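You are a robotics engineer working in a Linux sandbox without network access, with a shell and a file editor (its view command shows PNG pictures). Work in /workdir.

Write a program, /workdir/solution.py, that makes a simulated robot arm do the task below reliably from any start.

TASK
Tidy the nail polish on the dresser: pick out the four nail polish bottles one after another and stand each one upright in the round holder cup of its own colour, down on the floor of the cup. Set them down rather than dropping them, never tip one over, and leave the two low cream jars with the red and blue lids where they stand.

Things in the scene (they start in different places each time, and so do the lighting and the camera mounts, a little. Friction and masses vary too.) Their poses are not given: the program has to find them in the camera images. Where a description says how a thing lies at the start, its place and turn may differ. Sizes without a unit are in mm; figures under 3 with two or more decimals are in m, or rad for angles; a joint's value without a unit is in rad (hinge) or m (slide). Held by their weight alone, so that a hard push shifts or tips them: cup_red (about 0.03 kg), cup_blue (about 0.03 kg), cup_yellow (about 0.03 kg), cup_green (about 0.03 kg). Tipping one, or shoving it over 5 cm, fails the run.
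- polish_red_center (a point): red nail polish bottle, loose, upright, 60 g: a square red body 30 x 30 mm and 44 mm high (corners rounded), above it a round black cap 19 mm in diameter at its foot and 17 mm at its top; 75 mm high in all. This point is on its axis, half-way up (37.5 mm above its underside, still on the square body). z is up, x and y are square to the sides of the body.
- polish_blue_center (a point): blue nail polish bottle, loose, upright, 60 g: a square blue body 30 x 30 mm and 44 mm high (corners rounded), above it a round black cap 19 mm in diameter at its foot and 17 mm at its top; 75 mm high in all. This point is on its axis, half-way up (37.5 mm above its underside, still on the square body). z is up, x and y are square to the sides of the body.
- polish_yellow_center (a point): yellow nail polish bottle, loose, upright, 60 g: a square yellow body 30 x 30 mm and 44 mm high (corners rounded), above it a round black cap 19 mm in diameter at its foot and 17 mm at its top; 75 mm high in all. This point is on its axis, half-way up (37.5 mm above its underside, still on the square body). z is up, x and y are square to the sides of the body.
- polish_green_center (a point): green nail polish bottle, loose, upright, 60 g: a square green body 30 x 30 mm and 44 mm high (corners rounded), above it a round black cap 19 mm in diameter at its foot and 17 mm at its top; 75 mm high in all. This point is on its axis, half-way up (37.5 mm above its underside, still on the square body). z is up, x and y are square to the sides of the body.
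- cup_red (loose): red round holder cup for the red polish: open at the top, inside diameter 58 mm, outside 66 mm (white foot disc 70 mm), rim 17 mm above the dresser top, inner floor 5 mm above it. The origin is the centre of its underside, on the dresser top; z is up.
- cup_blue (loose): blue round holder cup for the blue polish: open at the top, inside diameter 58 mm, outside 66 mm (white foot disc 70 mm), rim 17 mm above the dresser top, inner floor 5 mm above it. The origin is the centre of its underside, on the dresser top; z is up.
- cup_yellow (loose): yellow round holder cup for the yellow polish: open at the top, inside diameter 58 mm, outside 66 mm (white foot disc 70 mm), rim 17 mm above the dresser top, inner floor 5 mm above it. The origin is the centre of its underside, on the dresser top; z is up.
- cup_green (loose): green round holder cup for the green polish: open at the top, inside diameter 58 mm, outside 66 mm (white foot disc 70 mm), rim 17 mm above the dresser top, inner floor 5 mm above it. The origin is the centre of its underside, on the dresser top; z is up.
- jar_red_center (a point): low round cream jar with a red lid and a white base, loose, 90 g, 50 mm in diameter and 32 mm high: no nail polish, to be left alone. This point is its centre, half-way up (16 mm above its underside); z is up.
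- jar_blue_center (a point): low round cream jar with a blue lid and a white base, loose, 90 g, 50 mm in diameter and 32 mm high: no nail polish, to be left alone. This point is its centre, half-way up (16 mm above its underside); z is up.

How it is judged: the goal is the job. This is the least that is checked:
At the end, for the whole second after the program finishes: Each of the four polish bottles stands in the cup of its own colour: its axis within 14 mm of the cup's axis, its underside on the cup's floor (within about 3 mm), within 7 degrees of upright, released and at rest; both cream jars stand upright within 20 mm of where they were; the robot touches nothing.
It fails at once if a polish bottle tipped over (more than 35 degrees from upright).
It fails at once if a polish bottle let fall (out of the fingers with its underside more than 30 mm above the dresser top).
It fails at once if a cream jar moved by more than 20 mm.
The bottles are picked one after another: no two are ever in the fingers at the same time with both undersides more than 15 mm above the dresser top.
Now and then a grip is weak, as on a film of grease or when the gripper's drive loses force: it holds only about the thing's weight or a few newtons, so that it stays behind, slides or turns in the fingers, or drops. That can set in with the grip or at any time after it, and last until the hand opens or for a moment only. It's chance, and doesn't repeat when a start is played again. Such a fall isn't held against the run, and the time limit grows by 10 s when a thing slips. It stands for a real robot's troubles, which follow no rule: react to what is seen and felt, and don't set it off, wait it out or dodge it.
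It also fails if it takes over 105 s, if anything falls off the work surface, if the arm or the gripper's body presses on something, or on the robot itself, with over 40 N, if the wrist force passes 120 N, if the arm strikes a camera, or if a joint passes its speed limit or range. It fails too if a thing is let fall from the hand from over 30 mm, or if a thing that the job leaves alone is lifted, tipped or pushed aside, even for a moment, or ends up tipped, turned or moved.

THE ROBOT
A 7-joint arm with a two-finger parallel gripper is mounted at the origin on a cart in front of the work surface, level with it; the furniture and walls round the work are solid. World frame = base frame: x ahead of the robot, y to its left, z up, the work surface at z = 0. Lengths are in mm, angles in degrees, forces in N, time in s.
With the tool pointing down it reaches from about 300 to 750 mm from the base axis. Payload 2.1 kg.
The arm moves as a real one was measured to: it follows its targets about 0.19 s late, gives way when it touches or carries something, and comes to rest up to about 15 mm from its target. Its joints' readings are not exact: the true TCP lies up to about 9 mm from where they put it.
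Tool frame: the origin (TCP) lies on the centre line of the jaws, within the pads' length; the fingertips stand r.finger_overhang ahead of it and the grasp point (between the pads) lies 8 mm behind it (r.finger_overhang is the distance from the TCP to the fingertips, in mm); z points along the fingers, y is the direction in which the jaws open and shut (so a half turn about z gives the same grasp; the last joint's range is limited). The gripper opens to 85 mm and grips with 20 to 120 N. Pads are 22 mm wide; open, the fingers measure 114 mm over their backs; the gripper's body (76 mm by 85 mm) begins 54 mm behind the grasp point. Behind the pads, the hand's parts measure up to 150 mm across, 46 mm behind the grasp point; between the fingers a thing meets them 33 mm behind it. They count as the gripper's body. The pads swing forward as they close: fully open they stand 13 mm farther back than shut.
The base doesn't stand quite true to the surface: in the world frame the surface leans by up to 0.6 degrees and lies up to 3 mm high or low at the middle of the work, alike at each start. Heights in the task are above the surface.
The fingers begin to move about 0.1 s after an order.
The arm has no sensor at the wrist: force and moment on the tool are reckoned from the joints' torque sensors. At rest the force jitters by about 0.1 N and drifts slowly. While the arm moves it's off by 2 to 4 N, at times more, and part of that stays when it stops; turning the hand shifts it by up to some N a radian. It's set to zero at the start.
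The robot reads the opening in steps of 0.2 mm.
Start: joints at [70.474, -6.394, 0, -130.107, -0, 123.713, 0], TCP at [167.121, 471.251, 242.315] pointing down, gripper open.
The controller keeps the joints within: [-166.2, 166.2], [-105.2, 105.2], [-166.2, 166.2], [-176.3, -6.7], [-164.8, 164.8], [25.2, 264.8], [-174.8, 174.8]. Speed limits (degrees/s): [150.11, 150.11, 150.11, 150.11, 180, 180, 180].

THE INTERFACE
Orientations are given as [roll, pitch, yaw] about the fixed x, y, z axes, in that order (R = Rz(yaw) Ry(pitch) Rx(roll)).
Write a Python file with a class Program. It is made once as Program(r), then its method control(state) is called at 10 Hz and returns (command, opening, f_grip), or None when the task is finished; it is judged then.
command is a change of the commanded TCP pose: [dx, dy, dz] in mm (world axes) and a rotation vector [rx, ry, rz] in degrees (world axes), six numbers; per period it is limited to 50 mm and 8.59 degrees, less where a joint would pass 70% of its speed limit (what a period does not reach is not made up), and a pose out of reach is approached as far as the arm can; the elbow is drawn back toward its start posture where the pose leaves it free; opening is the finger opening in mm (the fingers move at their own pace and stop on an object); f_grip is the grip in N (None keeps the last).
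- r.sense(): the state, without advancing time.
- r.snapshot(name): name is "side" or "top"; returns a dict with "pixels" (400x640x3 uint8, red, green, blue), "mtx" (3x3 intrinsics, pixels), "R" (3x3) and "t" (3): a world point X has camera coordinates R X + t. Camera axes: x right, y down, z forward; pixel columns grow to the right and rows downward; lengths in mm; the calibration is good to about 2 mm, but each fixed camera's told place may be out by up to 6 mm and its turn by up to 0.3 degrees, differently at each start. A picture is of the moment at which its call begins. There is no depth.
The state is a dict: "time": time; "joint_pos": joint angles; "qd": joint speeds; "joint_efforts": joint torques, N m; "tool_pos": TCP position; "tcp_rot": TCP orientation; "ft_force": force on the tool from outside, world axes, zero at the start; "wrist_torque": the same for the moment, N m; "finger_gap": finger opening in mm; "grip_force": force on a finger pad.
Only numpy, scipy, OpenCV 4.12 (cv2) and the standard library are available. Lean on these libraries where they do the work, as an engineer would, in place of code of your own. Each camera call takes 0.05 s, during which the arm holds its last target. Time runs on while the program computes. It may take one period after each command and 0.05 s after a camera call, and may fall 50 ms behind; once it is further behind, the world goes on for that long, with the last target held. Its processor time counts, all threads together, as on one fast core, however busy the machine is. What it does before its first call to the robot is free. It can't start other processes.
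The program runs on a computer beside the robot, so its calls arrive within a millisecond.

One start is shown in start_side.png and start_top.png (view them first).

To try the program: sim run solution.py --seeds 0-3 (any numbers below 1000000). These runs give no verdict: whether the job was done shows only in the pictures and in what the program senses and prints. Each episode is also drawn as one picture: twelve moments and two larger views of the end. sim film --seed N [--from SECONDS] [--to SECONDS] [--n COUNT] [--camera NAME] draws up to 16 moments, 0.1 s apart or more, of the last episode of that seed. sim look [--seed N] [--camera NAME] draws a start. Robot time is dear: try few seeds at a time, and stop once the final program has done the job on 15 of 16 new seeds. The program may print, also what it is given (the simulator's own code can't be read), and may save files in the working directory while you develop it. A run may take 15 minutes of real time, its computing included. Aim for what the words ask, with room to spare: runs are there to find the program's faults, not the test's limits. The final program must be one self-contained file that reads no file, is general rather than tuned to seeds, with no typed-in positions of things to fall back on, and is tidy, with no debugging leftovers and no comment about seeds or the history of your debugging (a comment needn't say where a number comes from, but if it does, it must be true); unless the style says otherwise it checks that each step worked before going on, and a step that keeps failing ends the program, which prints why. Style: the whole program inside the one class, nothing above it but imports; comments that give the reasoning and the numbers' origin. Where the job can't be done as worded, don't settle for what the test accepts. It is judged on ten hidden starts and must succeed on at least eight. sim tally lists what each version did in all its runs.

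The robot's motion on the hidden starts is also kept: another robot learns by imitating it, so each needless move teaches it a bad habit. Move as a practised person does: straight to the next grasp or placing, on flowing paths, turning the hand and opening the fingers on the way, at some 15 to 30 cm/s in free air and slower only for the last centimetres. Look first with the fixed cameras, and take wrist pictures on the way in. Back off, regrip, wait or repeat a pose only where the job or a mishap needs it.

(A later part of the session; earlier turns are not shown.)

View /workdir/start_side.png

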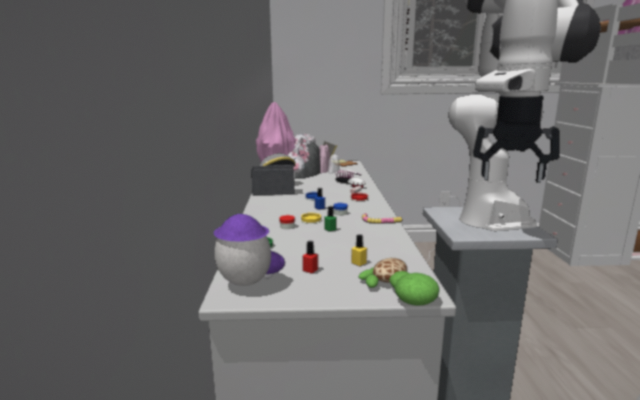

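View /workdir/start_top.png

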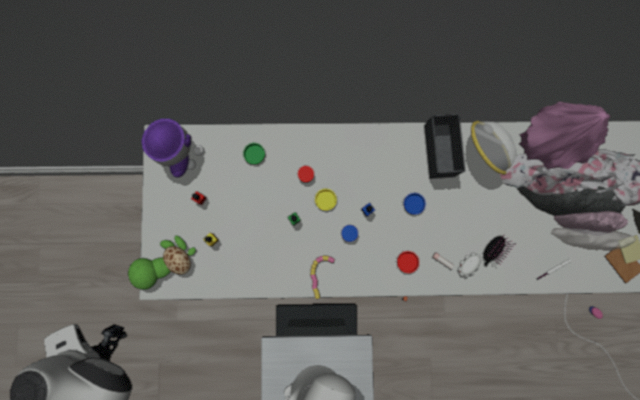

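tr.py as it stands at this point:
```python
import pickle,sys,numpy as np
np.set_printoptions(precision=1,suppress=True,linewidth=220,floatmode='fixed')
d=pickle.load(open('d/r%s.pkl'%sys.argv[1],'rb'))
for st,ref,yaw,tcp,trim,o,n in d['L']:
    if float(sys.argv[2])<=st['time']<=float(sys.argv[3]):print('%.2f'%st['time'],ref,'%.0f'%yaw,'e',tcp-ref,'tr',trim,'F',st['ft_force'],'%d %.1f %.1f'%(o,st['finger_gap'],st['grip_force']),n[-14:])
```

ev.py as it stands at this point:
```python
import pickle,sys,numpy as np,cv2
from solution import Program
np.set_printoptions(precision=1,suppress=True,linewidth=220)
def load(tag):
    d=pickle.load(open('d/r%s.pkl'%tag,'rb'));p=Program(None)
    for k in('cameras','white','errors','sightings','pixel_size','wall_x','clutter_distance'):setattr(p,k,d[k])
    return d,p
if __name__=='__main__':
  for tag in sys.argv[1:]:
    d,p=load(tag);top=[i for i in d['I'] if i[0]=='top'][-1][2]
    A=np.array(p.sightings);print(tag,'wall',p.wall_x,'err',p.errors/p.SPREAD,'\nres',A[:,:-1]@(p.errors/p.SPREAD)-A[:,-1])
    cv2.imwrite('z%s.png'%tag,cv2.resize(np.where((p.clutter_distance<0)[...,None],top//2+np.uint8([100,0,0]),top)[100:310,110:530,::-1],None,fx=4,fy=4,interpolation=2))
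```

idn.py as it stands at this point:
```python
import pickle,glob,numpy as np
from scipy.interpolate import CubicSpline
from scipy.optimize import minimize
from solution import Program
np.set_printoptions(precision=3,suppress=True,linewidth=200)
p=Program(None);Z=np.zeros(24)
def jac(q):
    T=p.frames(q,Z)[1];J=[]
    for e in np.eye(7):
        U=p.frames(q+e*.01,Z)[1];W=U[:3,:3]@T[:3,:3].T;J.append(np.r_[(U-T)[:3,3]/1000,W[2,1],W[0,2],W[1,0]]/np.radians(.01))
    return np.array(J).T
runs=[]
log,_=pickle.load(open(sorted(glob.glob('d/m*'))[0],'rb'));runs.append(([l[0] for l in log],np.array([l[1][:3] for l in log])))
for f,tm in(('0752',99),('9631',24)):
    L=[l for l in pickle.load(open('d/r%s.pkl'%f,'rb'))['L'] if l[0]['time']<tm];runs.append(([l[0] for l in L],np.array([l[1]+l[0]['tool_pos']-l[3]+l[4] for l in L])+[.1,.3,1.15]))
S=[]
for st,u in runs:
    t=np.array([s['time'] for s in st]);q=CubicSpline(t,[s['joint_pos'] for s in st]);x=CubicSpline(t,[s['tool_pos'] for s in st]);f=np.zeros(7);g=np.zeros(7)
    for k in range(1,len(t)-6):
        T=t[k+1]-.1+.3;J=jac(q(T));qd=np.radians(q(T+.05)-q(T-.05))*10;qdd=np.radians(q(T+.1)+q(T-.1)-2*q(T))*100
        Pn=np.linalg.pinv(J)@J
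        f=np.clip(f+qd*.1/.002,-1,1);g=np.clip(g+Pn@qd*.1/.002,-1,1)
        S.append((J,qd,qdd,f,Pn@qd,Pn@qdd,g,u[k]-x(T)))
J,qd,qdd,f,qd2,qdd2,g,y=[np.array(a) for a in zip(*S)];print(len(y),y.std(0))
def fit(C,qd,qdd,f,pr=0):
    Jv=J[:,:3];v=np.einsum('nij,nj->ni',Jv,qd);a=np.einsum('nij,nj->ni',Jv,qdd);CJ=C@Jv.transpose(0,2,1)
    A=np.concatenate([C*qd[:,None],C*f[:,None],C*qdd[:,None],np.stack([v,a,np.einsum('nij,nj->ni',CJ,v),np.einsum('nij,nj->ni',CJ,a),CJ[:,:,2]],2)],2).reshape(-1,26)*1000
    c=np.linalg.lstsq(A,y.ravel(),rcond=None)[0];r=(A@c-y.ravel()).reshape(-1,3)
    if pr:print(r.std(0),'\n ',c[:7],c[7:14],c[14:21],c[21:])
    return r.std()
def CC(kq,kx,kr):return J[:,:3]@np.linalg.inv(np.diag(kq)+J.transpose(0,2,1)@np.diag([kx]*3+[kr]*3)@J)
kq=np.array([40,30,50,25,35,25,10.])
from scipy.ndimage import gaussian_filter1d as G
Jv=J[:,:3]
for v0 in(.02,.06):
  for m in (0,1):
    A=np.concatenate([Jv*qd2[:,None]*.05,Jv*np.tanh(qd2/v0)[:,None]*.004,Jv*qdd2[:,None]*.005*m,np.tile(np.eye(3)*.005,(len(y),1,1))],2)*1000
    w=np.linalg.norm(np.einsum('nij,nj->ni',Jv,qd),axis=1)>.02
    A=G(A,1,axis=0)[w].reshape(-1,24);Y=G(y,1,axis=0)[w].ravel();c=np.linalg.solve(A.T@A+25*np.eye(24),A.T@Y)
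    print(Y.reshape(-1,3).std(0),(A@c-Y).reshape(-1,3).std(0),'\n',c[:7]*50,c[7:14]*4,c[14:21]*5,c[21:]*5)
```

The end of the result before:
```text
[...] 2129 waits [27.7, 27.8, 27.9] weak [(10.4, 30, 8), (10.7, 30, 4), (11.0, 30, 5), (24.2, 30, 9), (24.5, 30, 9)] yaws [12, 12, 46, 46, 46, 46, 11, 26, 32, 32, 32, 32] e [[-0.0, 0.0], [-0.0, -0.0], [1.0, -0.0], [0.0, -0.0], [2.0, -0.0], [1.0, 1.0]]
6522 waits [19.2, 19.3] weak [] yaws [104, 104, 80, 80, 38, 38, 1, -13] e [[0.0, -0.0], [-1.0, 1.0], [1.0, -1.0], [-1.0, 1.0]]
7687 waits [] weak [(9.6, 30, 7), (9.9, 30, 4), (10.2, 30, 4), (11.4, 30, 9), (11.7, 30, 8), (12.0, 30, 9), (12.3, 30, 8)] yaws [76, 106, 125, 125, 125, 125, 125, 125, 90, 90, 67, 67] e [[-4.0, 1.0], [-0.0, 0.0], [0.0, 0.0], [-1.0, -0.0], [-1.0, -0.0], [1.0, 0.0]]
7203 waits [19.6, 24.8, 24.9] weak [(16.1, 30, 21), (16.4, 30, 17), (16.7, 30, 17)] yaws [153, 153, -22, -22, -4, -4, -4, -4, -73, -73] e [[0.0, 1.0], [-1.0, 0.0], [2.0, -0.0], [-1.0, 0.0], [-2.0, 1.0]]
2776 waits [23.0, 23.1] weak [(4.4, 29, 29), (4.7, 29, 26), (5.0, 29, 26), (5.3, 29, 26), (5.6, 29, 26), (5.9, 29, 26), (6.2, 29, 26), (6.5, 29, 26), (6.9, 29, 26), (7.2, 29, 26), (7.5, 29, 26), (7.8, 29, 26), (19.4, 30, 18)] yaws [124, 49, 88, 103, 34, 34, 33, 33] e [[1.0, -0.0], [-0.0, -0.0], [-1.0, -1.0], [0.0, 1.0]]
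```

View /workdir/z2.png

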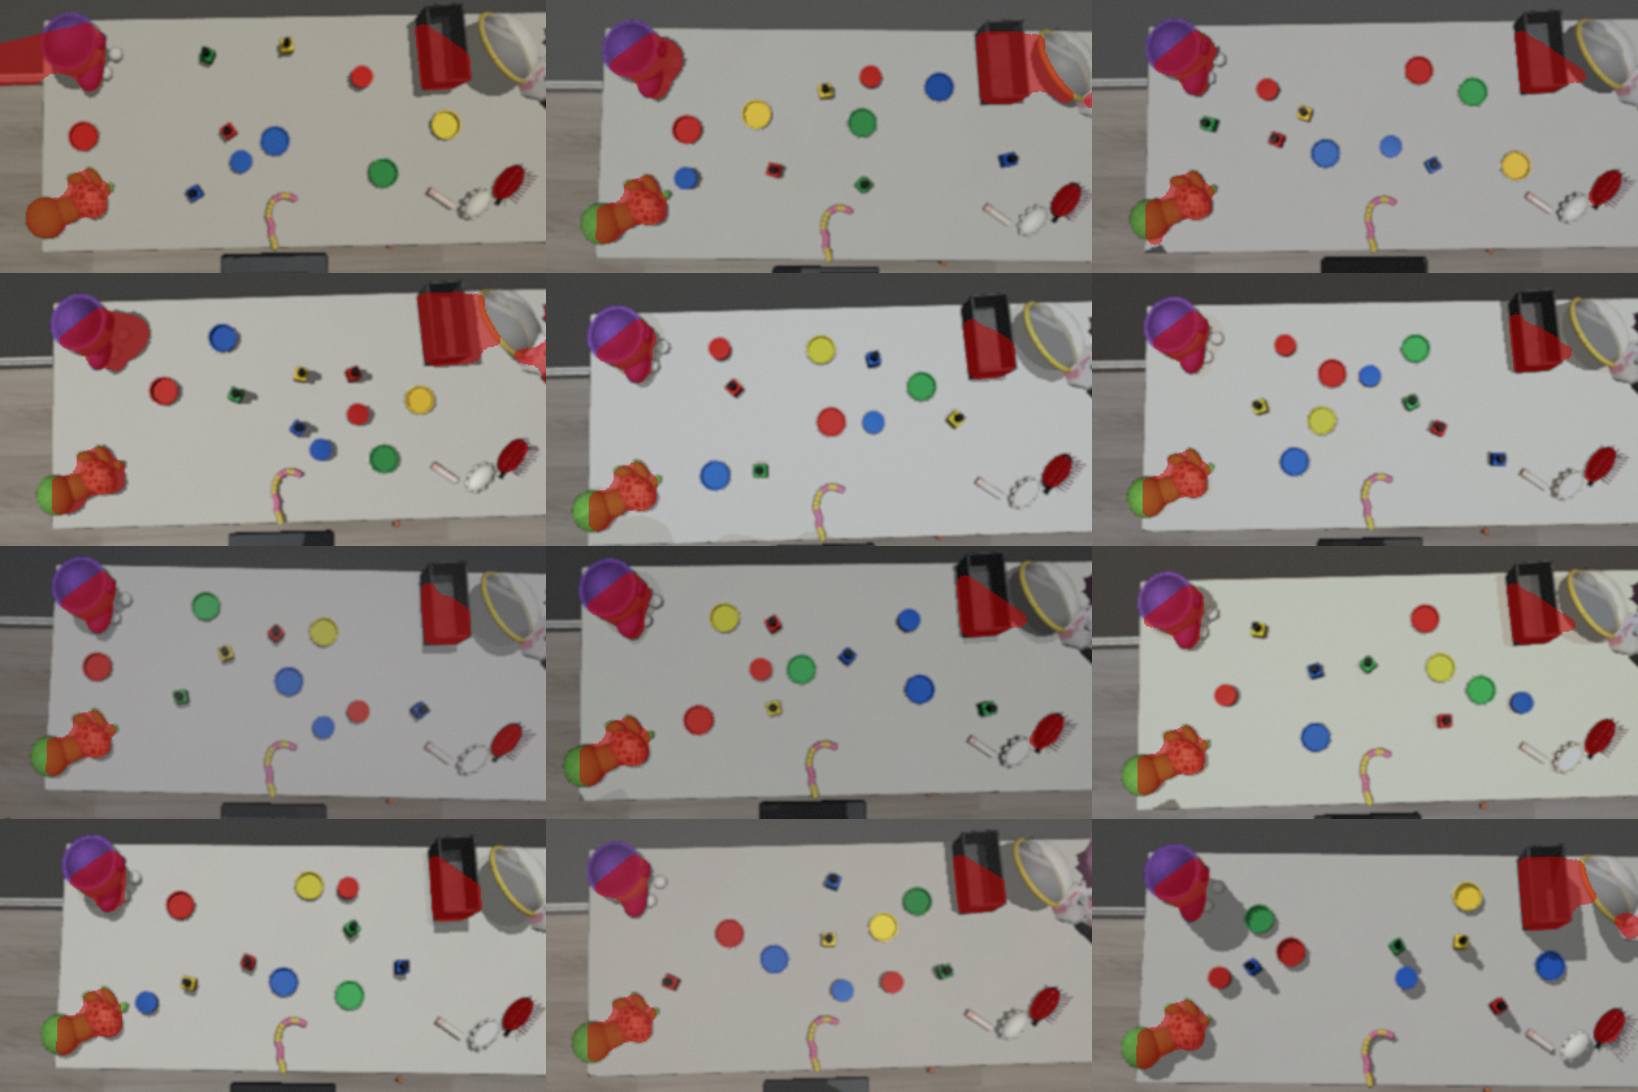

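```bash
cd /workdir; T=$(awk '/ log /{print $2}' out.txt); for t in $T; do cp d/r$t.pkl d/rb$t.pkl; done; sed -i 's/trim,o,n in/trim,o,n,*_ in/' tr.py; python3 tr.py 2129 10.1 12.3; echo; python3 tr.py 7687 5.3 7;echo; python3 tr.py 7687 9.3 13.5
cat > cl.py <<'E'
from ev import *
for tag in sys.argv[1:]:
    d,p=load(tag);L=d['L'];t=np.array([l[0]['time'] for l in L]);X=np.array([l[3] for l in L]);T=np.arange(0,t[-1],.02);P=p.along(T,t,X);held=np.interp(T,t,[l[0]['finger_gap'] for l in L])<32;o=[];o2=[]
    for c in d['T0'][4:8]:
        e=P-p.spot(c);r=np.hypot(*e[:,:2].T);u=e[:,2]-37
        o.append((round(u[held&(r>6)&(r<54)].min()-17),round(float(r[held&(r<54)&(u<18)].max(initial=0)),1)))
    for c,z in zip(d['T0'][:8],[0]*4+[5]*4):
        e=P-p.spot(c);r=np.hypot(*e[:,:2].T);u=e[:,2]-8-z
        o2.append((round(r[~held&(r<50)&(u<75)].max(initial=0)),round(r[~held&(r<50)&(u<45)].max(initial=0))))
    Y=np.array([l[2] for l in L])
    print(tag,'rim clear, lateral',o,'open lateral cap/body',o2,'turn',int(np.abs(np.diff(Y)).sum()),'q7',int(max(abs(l[0]['joint_pos'][6]) for l in L)),'q4',int(min(l[0]['joint_pos'][3] for l in L)))
E
python3 cl.py $T; OMP_NUM_THREADS=1 python3 cal.py $(ls d | sed -n 's/^r\([ab].*\).pkl/\1/p') | grep -v '^a'
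cat > idn2.py <<'E'
from ev import *
import glob
from scipy.interpolate import CubicSpline
from scipy.ndimage import gaussian_filter1d as G
S=[]
for f in glob.glob('d/rb*.pkl'):
    d,p=load(f[3:-4]);L=d['L'];t=[l[0]['time'] for l in L];x=CubicSpline(t,[l[0]['tool_pos'] for l in L]);yw=CubicSpline(t,np.radians([l[2] for l in L]))
    for l in L[1:-7]:
        T=l[8]+.3;P=p.frames(l[0]['joint_pos'],p.errors);ax=P[:,:3,2];J=np.vstack([np.cross(ax,P[-1,:3,3]-P[:,:3,3]).T,ax.T]);Ji=np.linalg.pinv(J)[:,:3]
        v=(x(T+.1)-x(T-.1))*5;a=(x(T+.2)+x(T-.2)-2*x(T))*25;S.append((J[:3],Ji@v,Ji@a,l[7]-x(T),v,a))
J,qd,qdd,y,v,a=[np.array(z) for z in zip(*S)];w=np.linalg.norm(v,axis=1)>20
print('now',G(y-np.einsum('nij,nj->ni',J,p.JOINT_LAG*qd+p.JOINT_STICK*np.tanh(qd/.02)),1,axis=0)[w].std(0))
for m in(0,1,2):
    F=[J*qd[:,None]*.05,J*np.tanh(qd/.02)[:,None]*.004,J*qdd[:,None]*.005*(m>0),np.tile(np.eye(3)*5,(len(y),1,1))]
    if m==2:F+=[np.stack([J[:,:,i]*z[:,j,None] for z in(qd*.05,np.tanh(qd/.02)*.004,qdd*.005) for i in(1,3) for j in(1,3,5)],2)]
    A=G(np.concatenate(F,2),1,axis=0)[w];A=A.reshape(-1,A.shape[2]);Y=G(y,1,axis=0)[w].ravel();c=np.linalg.solve(A.T@A+50*np.eye(A.shape[1]),A.T@Y)
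    print(Y.reshape(-1,3).std(0),(A@c-Y).reshape(-1,3).std(0),'\n',c[:7]*50,c[7:14]*4,c[14:21]*5,c[21:24]*5,c[24:])
E
python3 idn2.py
```

```text
10.16 [565.7 -76.0  38.0] 47 e [-0.1 -0.3  1.7] tr [ 4.9 -1.5  1.4] F [-0.8 -0.3 -0.9] 0 29.0 40.7 nsfer/approach
10.26 [565.7 -76.0  45.8] 47 e [-0.0 -0.1 -6.2] tr [ 4.9 -1.5  0.4] F [-0.8 -0.5  0.6] 0 29.0 40.5 nsfer/approach
10.36 [565.7 -76.0  43.3] 47 e [-0.0 -0.2 -3.8] tr [ 4.9 -1.5  0.4] F [-0.4 -0.6 -1.3] 0 29.8 8.3 _down/set_down
10.46 [565.7 -76.0  41.5] 47 e [ 0.0 -0.2 -1.9] tr [ 4.9 -1.4  0.4] F [-0.8 -0.0 -1.1] 0 29.8 4.5 _down/set_down
10.56 [565.7 -76.0  39.7] 47 e [ 0.6 -0.2  0.2] tr [ 4.8 -1.4  0.4] F [-0.9 -0.2 -1.3] 0 29.8 4.4 _down/set_down
10.66 [565.7 -76.0  37.9] 47 e [ 1.6 -0.1  2.7] tr [ 4.4 -1.3  0.4] F [-0.1 -0.5 -0.5] 0 29.8 4.3 _down/set_down
10.76 [565.7 -76.0  36.1] 47 e [1.7 0.0 4.5] tr [ 4.0 -1.3  0.4] F [-0.3 -0.8  0.0] 0 29.8 4.4 _down/set_down
10.86 [565.7 -76.0  34.3] 47 e [1.5 0.0 6.0] tr [ 3.6 -1.3  0.4] F [-0.0 -0.7  0.3] 0 29.8 4.4 _down/set_down
10.96 [565.7 -76.0  32.5] 47 e [ 1.1 -0.1  6.9] tr [ 3.3 -1.3  0.4] F [ 0.5 -0.1  0.5] 0 29.8 4.6 _down/set_down
11.06 [565.7 -76.0  30.7] 47 e [ 0.3 -0.1  7.2] tr [ 3.3 -1.3  0.4] F [ 0.7 -0.1  0.3] 0 29.8 4.4 _down/set_down
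11.16 [565.7 -76.0  36.1] 47 e [-0.3 -0.0  0.0] tr [ 3.3 -1.3  0.4] F [ 0.8 -0.8  1.2] 58 30.0 4.4 ansfer/release
11.26 [565.7 -76.0  36.1] 47 e [-0.6  0.0 -1.9] tr [ 3.3 -1.3  0.4] F [ 0.9 -1.3  0.7] 58 30.0 4.4 ansfer/release
11.36 [566.1 -75.2  35.7] 47 e [-1.3 -0.7 -2.2] tr [ 3.5 -1.4  0.0] F [ 1.3 -1.4  0.8] 58 43.3 0.0 grasp/approach
11.51 [566.1 -75.2  35.7] 47 e [-1.1 -0.4 -2.1] tr [ 3.7 -1.5  0.4] F [ 1.7 -1.9  0.2] 0 58.0 0.0 transfer/grasp
11.61 [566.1 -75.2  35.7] 47 e [-1.0 -0.2 -2.0] tr [ 3.9 -1.5  1.0] F [ 1.6 -2.5  0.3] 0 58.0 0.0 transfer/grasp
11.76 [566.1 -75.2  35.7] 47 e [-0.5  0.2 -1.7] tr [ 3.9 -1.5  1.0] F [ 1.5 -2.0  0.4] 0 37.3 0.0 transfer/grasp
11.91 [566.1 -75.2  38.3] 47 e [ 0.7  0.3 -3.2] tr [ 3.7 -1.6  1.1] F [ 0.1 -1.2 -1.1] 0 29.2 40.1 nsfer/approach
12.01 [566.1 -75.2  46.1] 47 e [  0.7   0.3 -11.0] tr [ 3.5 -1.7  1.3] F [ 0.4 -1.4 -1.6] 0 29.2 40.1 nsfer/approach
12.11 [566.1 -75.2  57.1] 47 e [  0.7   0.2 -22.0] tr [ 3.4 -1.7  1.3] F [ 0.5 -1.5 -1.6] 0 29.2 40.1 nsfer/approach
12.21 [565.2 -77.1  64.4] 47 e [  2.3   1.7 -28.0] tr [ 3.0 -1.7  1.3] F [ 0.7 -1.2 -2.4] 0 29.2 40.1 nsfer/approach

5.39 [674.7 -42.3  71.1] 104 e [-28.4  50.6   2.2] tr [1.2 2.3 1.4] F [ 0.7  1.0 -1.8] 0 29.0 40.2 nsfer/approach
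5.54 [677.8 -48.4  68.7] 105 e [-16.4  27.7   4.8] tr [1.7 2.6 1.7] F [ 0.5 -0.2 -1.1] 0 29.0 40.2 nsfer/approach
5.64 [679.7 -51.6  65.3] 106 e [-12.5  18.8   6.2] tr [2.3 2.8 1.8] F [-0.0  0.4 -1.0] 0 29.0 40.2 nsfer/approach
5.79 [679.8 -51.7  60.9] 106 e [-5.1  9.3  7.9] tr [2.4 2.8 2.2] F [-0.3  0.0 -1.1] 0 29.0 40.3 nsfer/approach
5.89 [679.8 -51.7  56.4] 106 e [-0.9  6.6 10.4] tr [2.0 2.2 2.5] F [-0.5 -0.0 -1.6] 0 29.0 40.2 nsfer/approach
5.99 [679.8 -51.7  51.9] 106 e [ 1.4  5.3 11.8] tr [1.7 0.9 2.9] F [-0.7  1.8 -0.6] 0 29.0 40.2 nsfer/approach
6.09 [679.8 -51.7  47.4] 106 e [ 0.2  4.5 11.4] tr [ 1.7 -0.2  2.9] F [ 0.2  1.2 -0.1] 0 29.0 40.2 nsfer/approach
6.19 [679.8 -51.7  45.7] 106 e [-1.8  3.5  8.4] tr [ 2.1 -1.0  2.9] F [ 0.1  1.4 -1.7] 0 29.0 40.3 nsfer/approach
6.29 [679.8 -51.7  43.9] 106 e [-3.4  2.0  6.2] tr [ 3.0 -1.5  2.9] F [-0.5  0.1 -1.3] 0 29.0 40.3 _down/set_down
6.39 [679.8 -51.7  47.6] 106 e [-4.2  1.0  0.0] tr [ 3.0 -1.5  2.9] F [-2.9  1.2  4.0] 58 29.0 41.0 ansfer/release
6.49 [679.8 -51.7  47.6] 106 e [-3.2  0.7  0.4] tr [ 3.0 -1.5  2.9] F [ 0.7  0.6 -1.4] 58 29.0 40.3 ansfer/release
6.59 [679.8 -51.7  50.2] 106 e [-3.1  0.6 -2.4] tr [ 3.7 -1.6  2.1] F [-0.2  1.0 -0.7] 58 42.2 0.0 grasp/approach
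6.69 [679.8 -51.7  58.0] 106 e [ -3.1   0.8 -10.2] tr [ 4.4 -1.8  2.1] F [ 0.3  0.8 -1.0] 58 56.7 0.0 grasp/approach
6.79 [679.8 -51.7  71.0] 106 e [ -2.8   0.8 -23.1] tr [ 5.1 -2.0  2.1] F [-0.2  0.9 -1.3] 58 58.0 0.0 grasp/approach
6.89 [679.1 -52.4  86.1] 106 e [ -1.1   0.8 -36.2] tr [ 5.5 -2.0  2.1] F [-0.2  0.4 -2.2] 58 58.0 0.0 grasp/approach
6.99 [675.6 -56.1  97.2] 108 e [  5.3   3.6 -40.0] tr [ 5.3 -1.9  2.1] F [-1.8  0.7 -2.4] 58 58.0 0.0 grasp/approach

9.39 [ 582.0 -153.5   35.7] 125 e [-0.5  0.3  1.2] tr [ 5.6 -3.7  1.6] F [-0.9  1.8 -1.6] 0 29.2 40.8 nsfer/approach
9.49 [ 582.0 -153.5   43.5] 125 e [-0.4  0.3 -6.7] tr [ 5.7 -3.7  0.7] F [-0.6  1.7  0.4] 0 29.2 41.2 nsfer/approach
9.59 [ 582.0 -153.5   40.9] 125 e [-0.4  0.2 -4.1] tr [ 5.8 -3.8  0.7] F [-0.9  1.6 -1.9] 0 29.8 7.2 _down/set_down
9.69 [ 582.0 -153.5   39.1] 125 e [-0.4 -0.0 -2.2] tr [ 5.9 -3.8  0.7] F [-1.0  1.4 -0.9] 0 30.0 3.9 _down/set_down
9.79 [ 582.0 -153.5   37.3] 125 e [ 0.4 -0.3  0.2] tr [ 5.8 -3.7  0.7] F [-1.4  1.4 -0.9] 0 30.0 3.7 _down/set_down
9.89 [ 582.0 -153.5   35.5] 125 e [ 1.5 -0.4  2.8] tr [ 5.5 -3.6  0.7] F [-0.5  1.2 -0.7] 0 30.0 3.6 _down/set_down
9.99 [ 582.0 -153.5   33.7] 125 e [ 1.7 -0.4  4.6] tr [ 5.1 -3.5  0.7] F [-0.6  1.4 -0.7] 0 30.0 3.7 _down/set_down
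10.09 [ 582.0 -153.5   31.9] 125 e [ 1.5 -0.2  6.0] tr [ 4.7 -3.5  0.7] F [-0.6  1.1 -0.7] 0 30.0 3.8 _down/set_down
10.19 [ 582.0 -153.5   30.1] 125 e [1.0 0.1 6.7] tr [ 4.5 -3.5  0.7] F [-0.3  1.3  0.0] 0 30.0 3.9 _down/set_down
10.29 [ 582.0 -153.5   28.3] 125 e [0.4 0.4 6.9] tr [ 4.4 -3.6  0.7] F [-0.5  1.5  0.1] 0 30.0 3.9 _down/set_down
10.39 [ 582.0 -153.5   33.3] 125 e [-0.0  0.5  0.0] tr [ 4.4 -3.6  0.7] F [-0.1  0.8 -0.3] 58 30.0 3.8 ansfer/release
10.49 [ 582.0 -153.5   33.3] 125 e [-0.3  0.4 -1.9] tr [ 4.4 -3.6  0.7] F [-0.5  1.9 -0.8] 58 30.0 3.8 ansfer/release
10.59 [ 581.9 -152.7   33.4] 125 e [-0.5 -0.6 -2.7] tr [ 4.5 -3.6  0.4] F [-0.7  1.5 -0.4] 58 43.3 0.0 grasp/approach
10.74 [ 581.9 -152.7   33.4] 125 e [-0.5 -1.0 -2.6] tr [ 4.7 -3.6  0.8] F [-0.7  1.5 -0.6] 0 58.0 0.0 transfer/grasp
10.84 [ 581.9 -152.7   33.4] 125 e [-0.4 -0.9 -2.5] tr [ 4.8 -3.6  1.4] F [-0.7  1.7 -0.6] 0 58.0 0.0 transfer/grasp
10.99 [ 581.9 -152.7   33.4] 125 e [-0.2 -0.3 -2.5] tr [ 4.8 -3.6  1.4] F [-0.7  1.8 -0.6] 0 37.3 0.0 transfer/grasp
11.14 [ 581.9 -152.7   36.0] 125 e [ 0.9 -0.2 -4.1] tr [ 4.6 -3.5  1.8] F [-1.6  1.1 -1.2] 0 29.2 40.0 nsfer/approach
11.24 [ 581.9 -152.7   43.8] 125 e [  0.9  -0.3 -11.9] tr [ 4.4 -3.4  2.2] F [-1.5  0.9 -1.2] 0 29.2 39.9 nsfer/approach
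11.34 [ 581.9 -152.7   39.0] 125 e [ 0.9 -0.4 -7.0] tr [ 4.2 -3.3  2.2] F [-1.3  1.1 -1.4] 0 29.8 10.6 _down/set_down
11.44 [ 581.9 -152.7   36.2] 125 e [ 1.7 -0.9 -2.4] tr [ 3.8 -3.1  2.2] F [-0.9  1.2 -1.4] 0 29.8 8.5 _down/set_down
11.54 [ 581.9 -152.7   34.4] 125 e [ 3.0 -1.1  1.3] tr [ 3.1 -2.9  2.2] F [-0.4  0.6 -2.1] 0 29.8 8.4 _down/set_down
11.64 [ 581.9 -152.7   32.6] 125 e [ 3.0 -0.9  3.0] tr [ 2.4 -2.6  2.2] F [-1.0  0.7 -2.1] 0 29.8 8.4 _down/set_down
11.74 [ 581.9 -152.7   30.8] 125 e [ 3.0 -0.6  4.6] tr [ 1.6 -2.5  2.2] F [-1.3  0.4 -2.5] 0 29.8 8.4 _down/set_down
11.84 [ 581.9 -152.7   29.0] 125 e [ 2.6 -0.4  5.6] tr [ 1.0 -2.4  2.2] F [-1.1  0.6 -2.4] 0 29.8 8.4 _down/set_down
11.94 [ 581.9 -152.7   27.2] 125 e [ 1.8 -0.4  5.9] tr [ 0.6 -2.3  2.2] F [-0.3 -0.0 -1.7] 0 29.8 8.4 _down/set_down
12.04 [ 581.9 -152.7   25.4] 125 e [ 0.9 -0.3  5.9] tr [ 0.4 -2.2  2.2] F [-0.8  0.1 -1.0] 0 29.8 8.5 _down/set_down
12.14 [ 581.9 -152.7   23.6] 125 e [ 0.4 -0.2  6.7] tr [ 0.3 -2.2  2.2] F [-0.1  0.7  0.3] 0 29.8 8.4 _down/set_down
12.24 [ 581.9 -152.7   21.8] 125 e [ 0.3 -0.1  8.2] tr [ 0.2 -2.2  2.2] F [0.2 1.0 0.3] 0 29.8 8.4 _down/set_down
12.34 [ 581.9 -152.7   20.0] 125 e [0.3 0.0 9.2] tr [ 0.1 -2.2  2.2] F [-0.1  1.2  0.6] 0 29.8 8.4 _down/set_down
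12.44 [ 581.9 -152.7   27.7] 125 e [0.2 0.2 0.0] tr [ 0.1 -2.2  2.2] F [-0.1  0.7  1.0] 58 29.8 8.4 ansfer/release
12.54 [ 581.9 -152.7   27.7] 125 e [ 0.1  0.2 -1.8] tr [ 0.1 -2.2  2.2] F [-0.1  0.1  0.2] 58 29.8 8.4 ansfer/release
12.64 [ 581.8 -152.3   30.3] 125 e [-0.2 -0.2 -5.1] tr [ 0.2 -2.3  1.3] F [0.1 0.8 0.1] 58 43.1 0.0 grasp/approach
12.79 [ 581.5 -151.7   33.4] 125 e [-0.0 -1.1 -8.2] tr [ 0.3 -2.2  1.6] F [-0.6  0.8 -0.1] 58 58.0 0.0 grasp/approach
12.94 [ 581.5 -151.6   33.5] 125 e [-0.8 -1.1 -8.8] tr [ 0.6 -2.2  2.5] F [-0.6  0.2  0.4] 58 58.0 0.0 grasp/approach
13.04 [ 581.5 -151.6   33.5] 125 e [-0.8 -0.9 -8.5] tr [ 0.9 -2.2  3.8] F [-0.5  0.3 -0.2] 58 58.0 0.0 transfer/grasp
13.14 [ 581.5 -151.6   33.5] 125 e [ 0.3 -0.7 -6.5] tr [ 0.8 -2.0  5.1] F [-0.7  0.5 -1.4] 0 58.0 0.0 transfer/grasp
13.24 [ 581.5 -151.6   33.5] 125 e [ 1.7 -0.6 -3.9] tr [ 0.4 -1.9  6.1] F [-1.3  0.0 -1.9] 0 58.0 0.0 transfer/grasp
13.39 [ 581.5 -151.6   33.5] 125 e [ 3.3 -0.7 -0.7] tr [ 0.4 -1.9  6.1] F [-2.2  0.6 -1.5] 0 37.3 0.0 transfer/grasp
3117 rim clear, lateral [(15, 3.7), (10, 3.6), (9, 3.5), (19, 1.8)] open lateral cap/body [(6, 6), (6, 6), (4, 3), (4, 4), (10, 8), (8, 5), (8, 4), (6, 3)] turn 126 q7 123 q4 -140
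2129 rim clear, lateral [(21, 2.5), (16, 3.7), (14, 3.0), (17, 3.2)] open lateral cap/body [(6, 5), (4, 3), (5, 5), (4, 4), (6, 5), (11, 8), (10, 7), (7, 6)] turn 149 q7 73 q4 -171
6522 rim clear, lateral [(11, 4.1), (18, 2.8), (23, 2.7), (18, 2.6)] open lateral cap/body [(5, 5), (6, 6), (4, 4), (9, 4), (8, 4), (6, 5), (5, 4), (7, 3)] turn 151 q7 99 q4 -151
7687 rim clear, lateral [(11, 4.1), (-4, 8.4), (18, 3.1), (17, 1.9)] open lateral cap/body [(7, 5), (8, 8), (6, 6), (5, 5), (10, 8), (7, 7), (9, 6), (5, 3)] turn 113 q7 143 q4 -145
7203 rim clear, lateral [(16, 5.8), (22, 4.7), (10, 5.4), (15, 1.4)] open lateral cap/body [(5, 5), (6, 5), (5, 4), (7, 6), (8, 6), (8, 7), (7, 4), (6, 5)] turn 345 q7 137 q4 -138
2776 rim clear, lateral [(16, 4.4), (14, 2.1), (19, 2.8), (22, 3.8)] open lateral cap/body [(5, 5), (5, 5), (8, 2), (8, 4), (8, 5), (7, 5), (9, 7), (10, 9)] turn 252 q7 118 q4 -152
b2129 [431. 250.] off [2.2  2.87] servo [1.47 0.9 ] jaw [ 0.54 -0.84] [-1.35]
b2129 [657. 194.] off [1.42 3.97] servo [0.75 0.28] jaw [ 0.22 -0.98] [-2.84]
b2129 [539.  25.] off [-0.08  0.88] servo [ 1.54 -0.42] jaw [ 0.44 -0.9 ] [-1.48]
b2129 [ 492. -235.] off [1.69 5.23] servo [ 0.94 -0.4 ] jaw [ 0.73 -0.68] [-2.47]
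b2776 [550. 177.] off [-2.33 -0.66] servo [ 0.18 -0.66] jaw [ 0.57 -0.82] [-1.87]
b2776 [ 681. -215.] off [ 0.84 -0.44] servo [ 0.02 -0.28] jaw [0.97 0.23] [1.32]
b2776 [624. 250.] off [0.08 2.41] servo [1.07 0.92] jaw [ 0.55 -0.84] [-1.91]
b2776 [ 527. -397.] off [1.38 0.18] servo [ 1.52 -0.48] jaw [ 0.76 -0.64] [-1.23]
b3117 [540. 399.] off [ 1.2  -0.68] servo [ 1.91 -0.16] jaw [ 0.68 -0.73] [-0.48]
b3117 [ 631. -111.] off [-1.35  1.46] servo [-0.3   0.05] jaw [0.93 0.37] [0.04]
b3117 [685. 159.] off [-1.94  2.05] servo [-0.71  0.09] jaw [0.89 0.45] [-0.29]
b3117 [516. -34.] off [-2.15  1.1 ] servo [0.48 0.58] jaw [ 0.64 -0.77] [-2.06]
b6522 [ 671. -139.] off [-0.58  4.4 ] servo [-0.57  0.59] jaw [-0.23 -0.97] [-3.79]
b6522 [ 558. -170.] off [-0.79  1.73] servo [-0.87  1.  ] jaw [ 0.99 -0.17] [-0.53]
b6522 [ 505. -259.] off [1.69 2.22] servo [ 1.86 -1.02] jaw [ 0.62 -0.79] [-2.92]
b6522 [409. 114.] off [ 1.17 -1.12] servo [0.22 0.01] jaw [0.97 0.25] [0.17]
b7203 [574. 188.] off [0.68 2.34] servo [0.71 0.76] jaw [0.44 0.9 ] [1.51]
b7203 [ 580. -161.] off [2.28 4.72] servo [0.23 0.29] jaw [-0.08 -1.  ] [-3.85]
b7203 [ 637. -241.] off [-0.24  0.53] servo [-1.01  0.35] jaw [-0.96 -0.29] [-1.33]
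b7203 [513.  87.] off [1.49 1.86] servo [-0.74  0.21] jaw [-0.38 -0.93] [-2.05]
b7687 [633. 237.] off [0.31 1.23] servo [1.73 0.32] jaw [ 0.92 -0.39] [-1.46]
b7687 [681. -56.] off [-3.64  2.71] servo [-3.17  0.67] jaw [0.96 0.28] [1.13]
b7687 [ 432. -148.] off [ 0.68 -2.84] servo [-0.86 -0.54] jaw [0.82 0.58] [-0.06]
b7687 [461.  -0.] off [-1.41 -2.14] servo [-0.85 -0.19] jaw [1.   0.02] [-0.56]
shared 0 cost 420.7287518684386 marks [-0.04  1.95  1.38  0.58  0.78  0.06 -0.59] q [0. 0. 0. 0. 0. 0. 0.] surf [-1.34  1.38 -1.12]
{'barrel0': (145, 0.82), 'barrel1': (106, 0.54), 'bottle0': (33, 0.59), 'bottle1': (33, 0.43), 'cup0': (30, 0.46), 'cup1': (30, 0.74), 'jar0': (17, 0.51), 'jar1': (17, 0.67), 'sight_cover0': (160, 0.95), 'sight_cover1': (160, 0.81), 'truth0': (48, 0.53)}
[-0.05 -0.06  0.15 -0.08  0.29 -0.19 -0.01  0.07  0.11  0.45  0.02 -0.28  0.33 -0.3  -0.13 -0.11 -0.22 -0.31 -0.49  0.29  0.08  0.    0.    0.  ] 
 [0.21 0.33 0.28 0.24 0.44 0.41 0.02 0.75 0.62 0.54 0.73 0.65 0.69 0.31 0.45 0.64 0.63 1.   0.75 0.78 0.3  0.   0.   0.  ]
shared 1 cost 441.2099042171133 marks [-0.28  1.72  0.64  0.49  0.75  0.04 -0.69] q [-0.19 -0.15  0.19  0.02  1.53 -0.76 -0.13] surf [-1.22  1.4  -1.09]
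{'barrel0': (145, 0.83), 'barrel1': (106, 0.56), 'bottle0': (33, 0.57), 'bottle1': (33, 0.46), 'cup0': (30, 0.48), 'cup1': (30, 0.82), 'jar0': (17, 0.53), 'jar1': (17, 0.68), 'sight_cover0': (160, 0.94), 'sight_cover1': (160, 0.82), 'truth0': (48, 0.62)}
[ 0.    0.    0.    0.    0.    0.    0.    0.05  0.05  0.41  0.   -0.2   0.34 -0.28 -0.14 -0.1  -0.19 -0.33 -0.51  0.23  0.11  0.    0.    0.  ] 
 [0.   0.   0.   0.   0.   0.   0.   0.89 0.66 0.58 0.8  0.79 0.87 0.34 0.38 0.73 0.69 1.02 0.84 0.78 0.41 0.   0.   0.  ]
now [3.8 2.3 2.8]
[6.8 3.8 4.3] [2.9 2.2 2.9] 
 [-27.1  78.8 -16.3  75.   16.5 130.9   0. ] [ 0.6 -0.7  1.5  1.9  6.1 10.9  0. ] [0. 0. 0. 0. 0. 0. 0.] [-0.5 -0.4  3.2] []
[6.8 3.8 4.3] [2.7 2.  2.8] 
 [-29.7  80.3 -12.   76.1   0.7 135.    0. ] [ 0.3 -1.1  1.5  1.   4.3  9.6  0. ] [ 4.2  0.6  0.5 -0.9 -1.1 -9.9  0. ] [-0.3 -0.4  3.2] []
[6.8 3.8 4.3] [2.  1.8 1.9] 
 [-32.   33.2 -10.7  14.5   4.1   3.1   0. ] [0.6 4.5 1.2 1.8 3.1 4.  0. ] [ 4.   0.4  1.2  0.1 -0.9 -2.4  0. ] [-0.3 -0.2  2.9] [ 0.7 -0.3  0.1  0.4  0.3  0.5  1.1  0.8  0.1  2.5  0.5  0.6  0.1 -0.2  0.1 -0.4  0.  -0.3]
```

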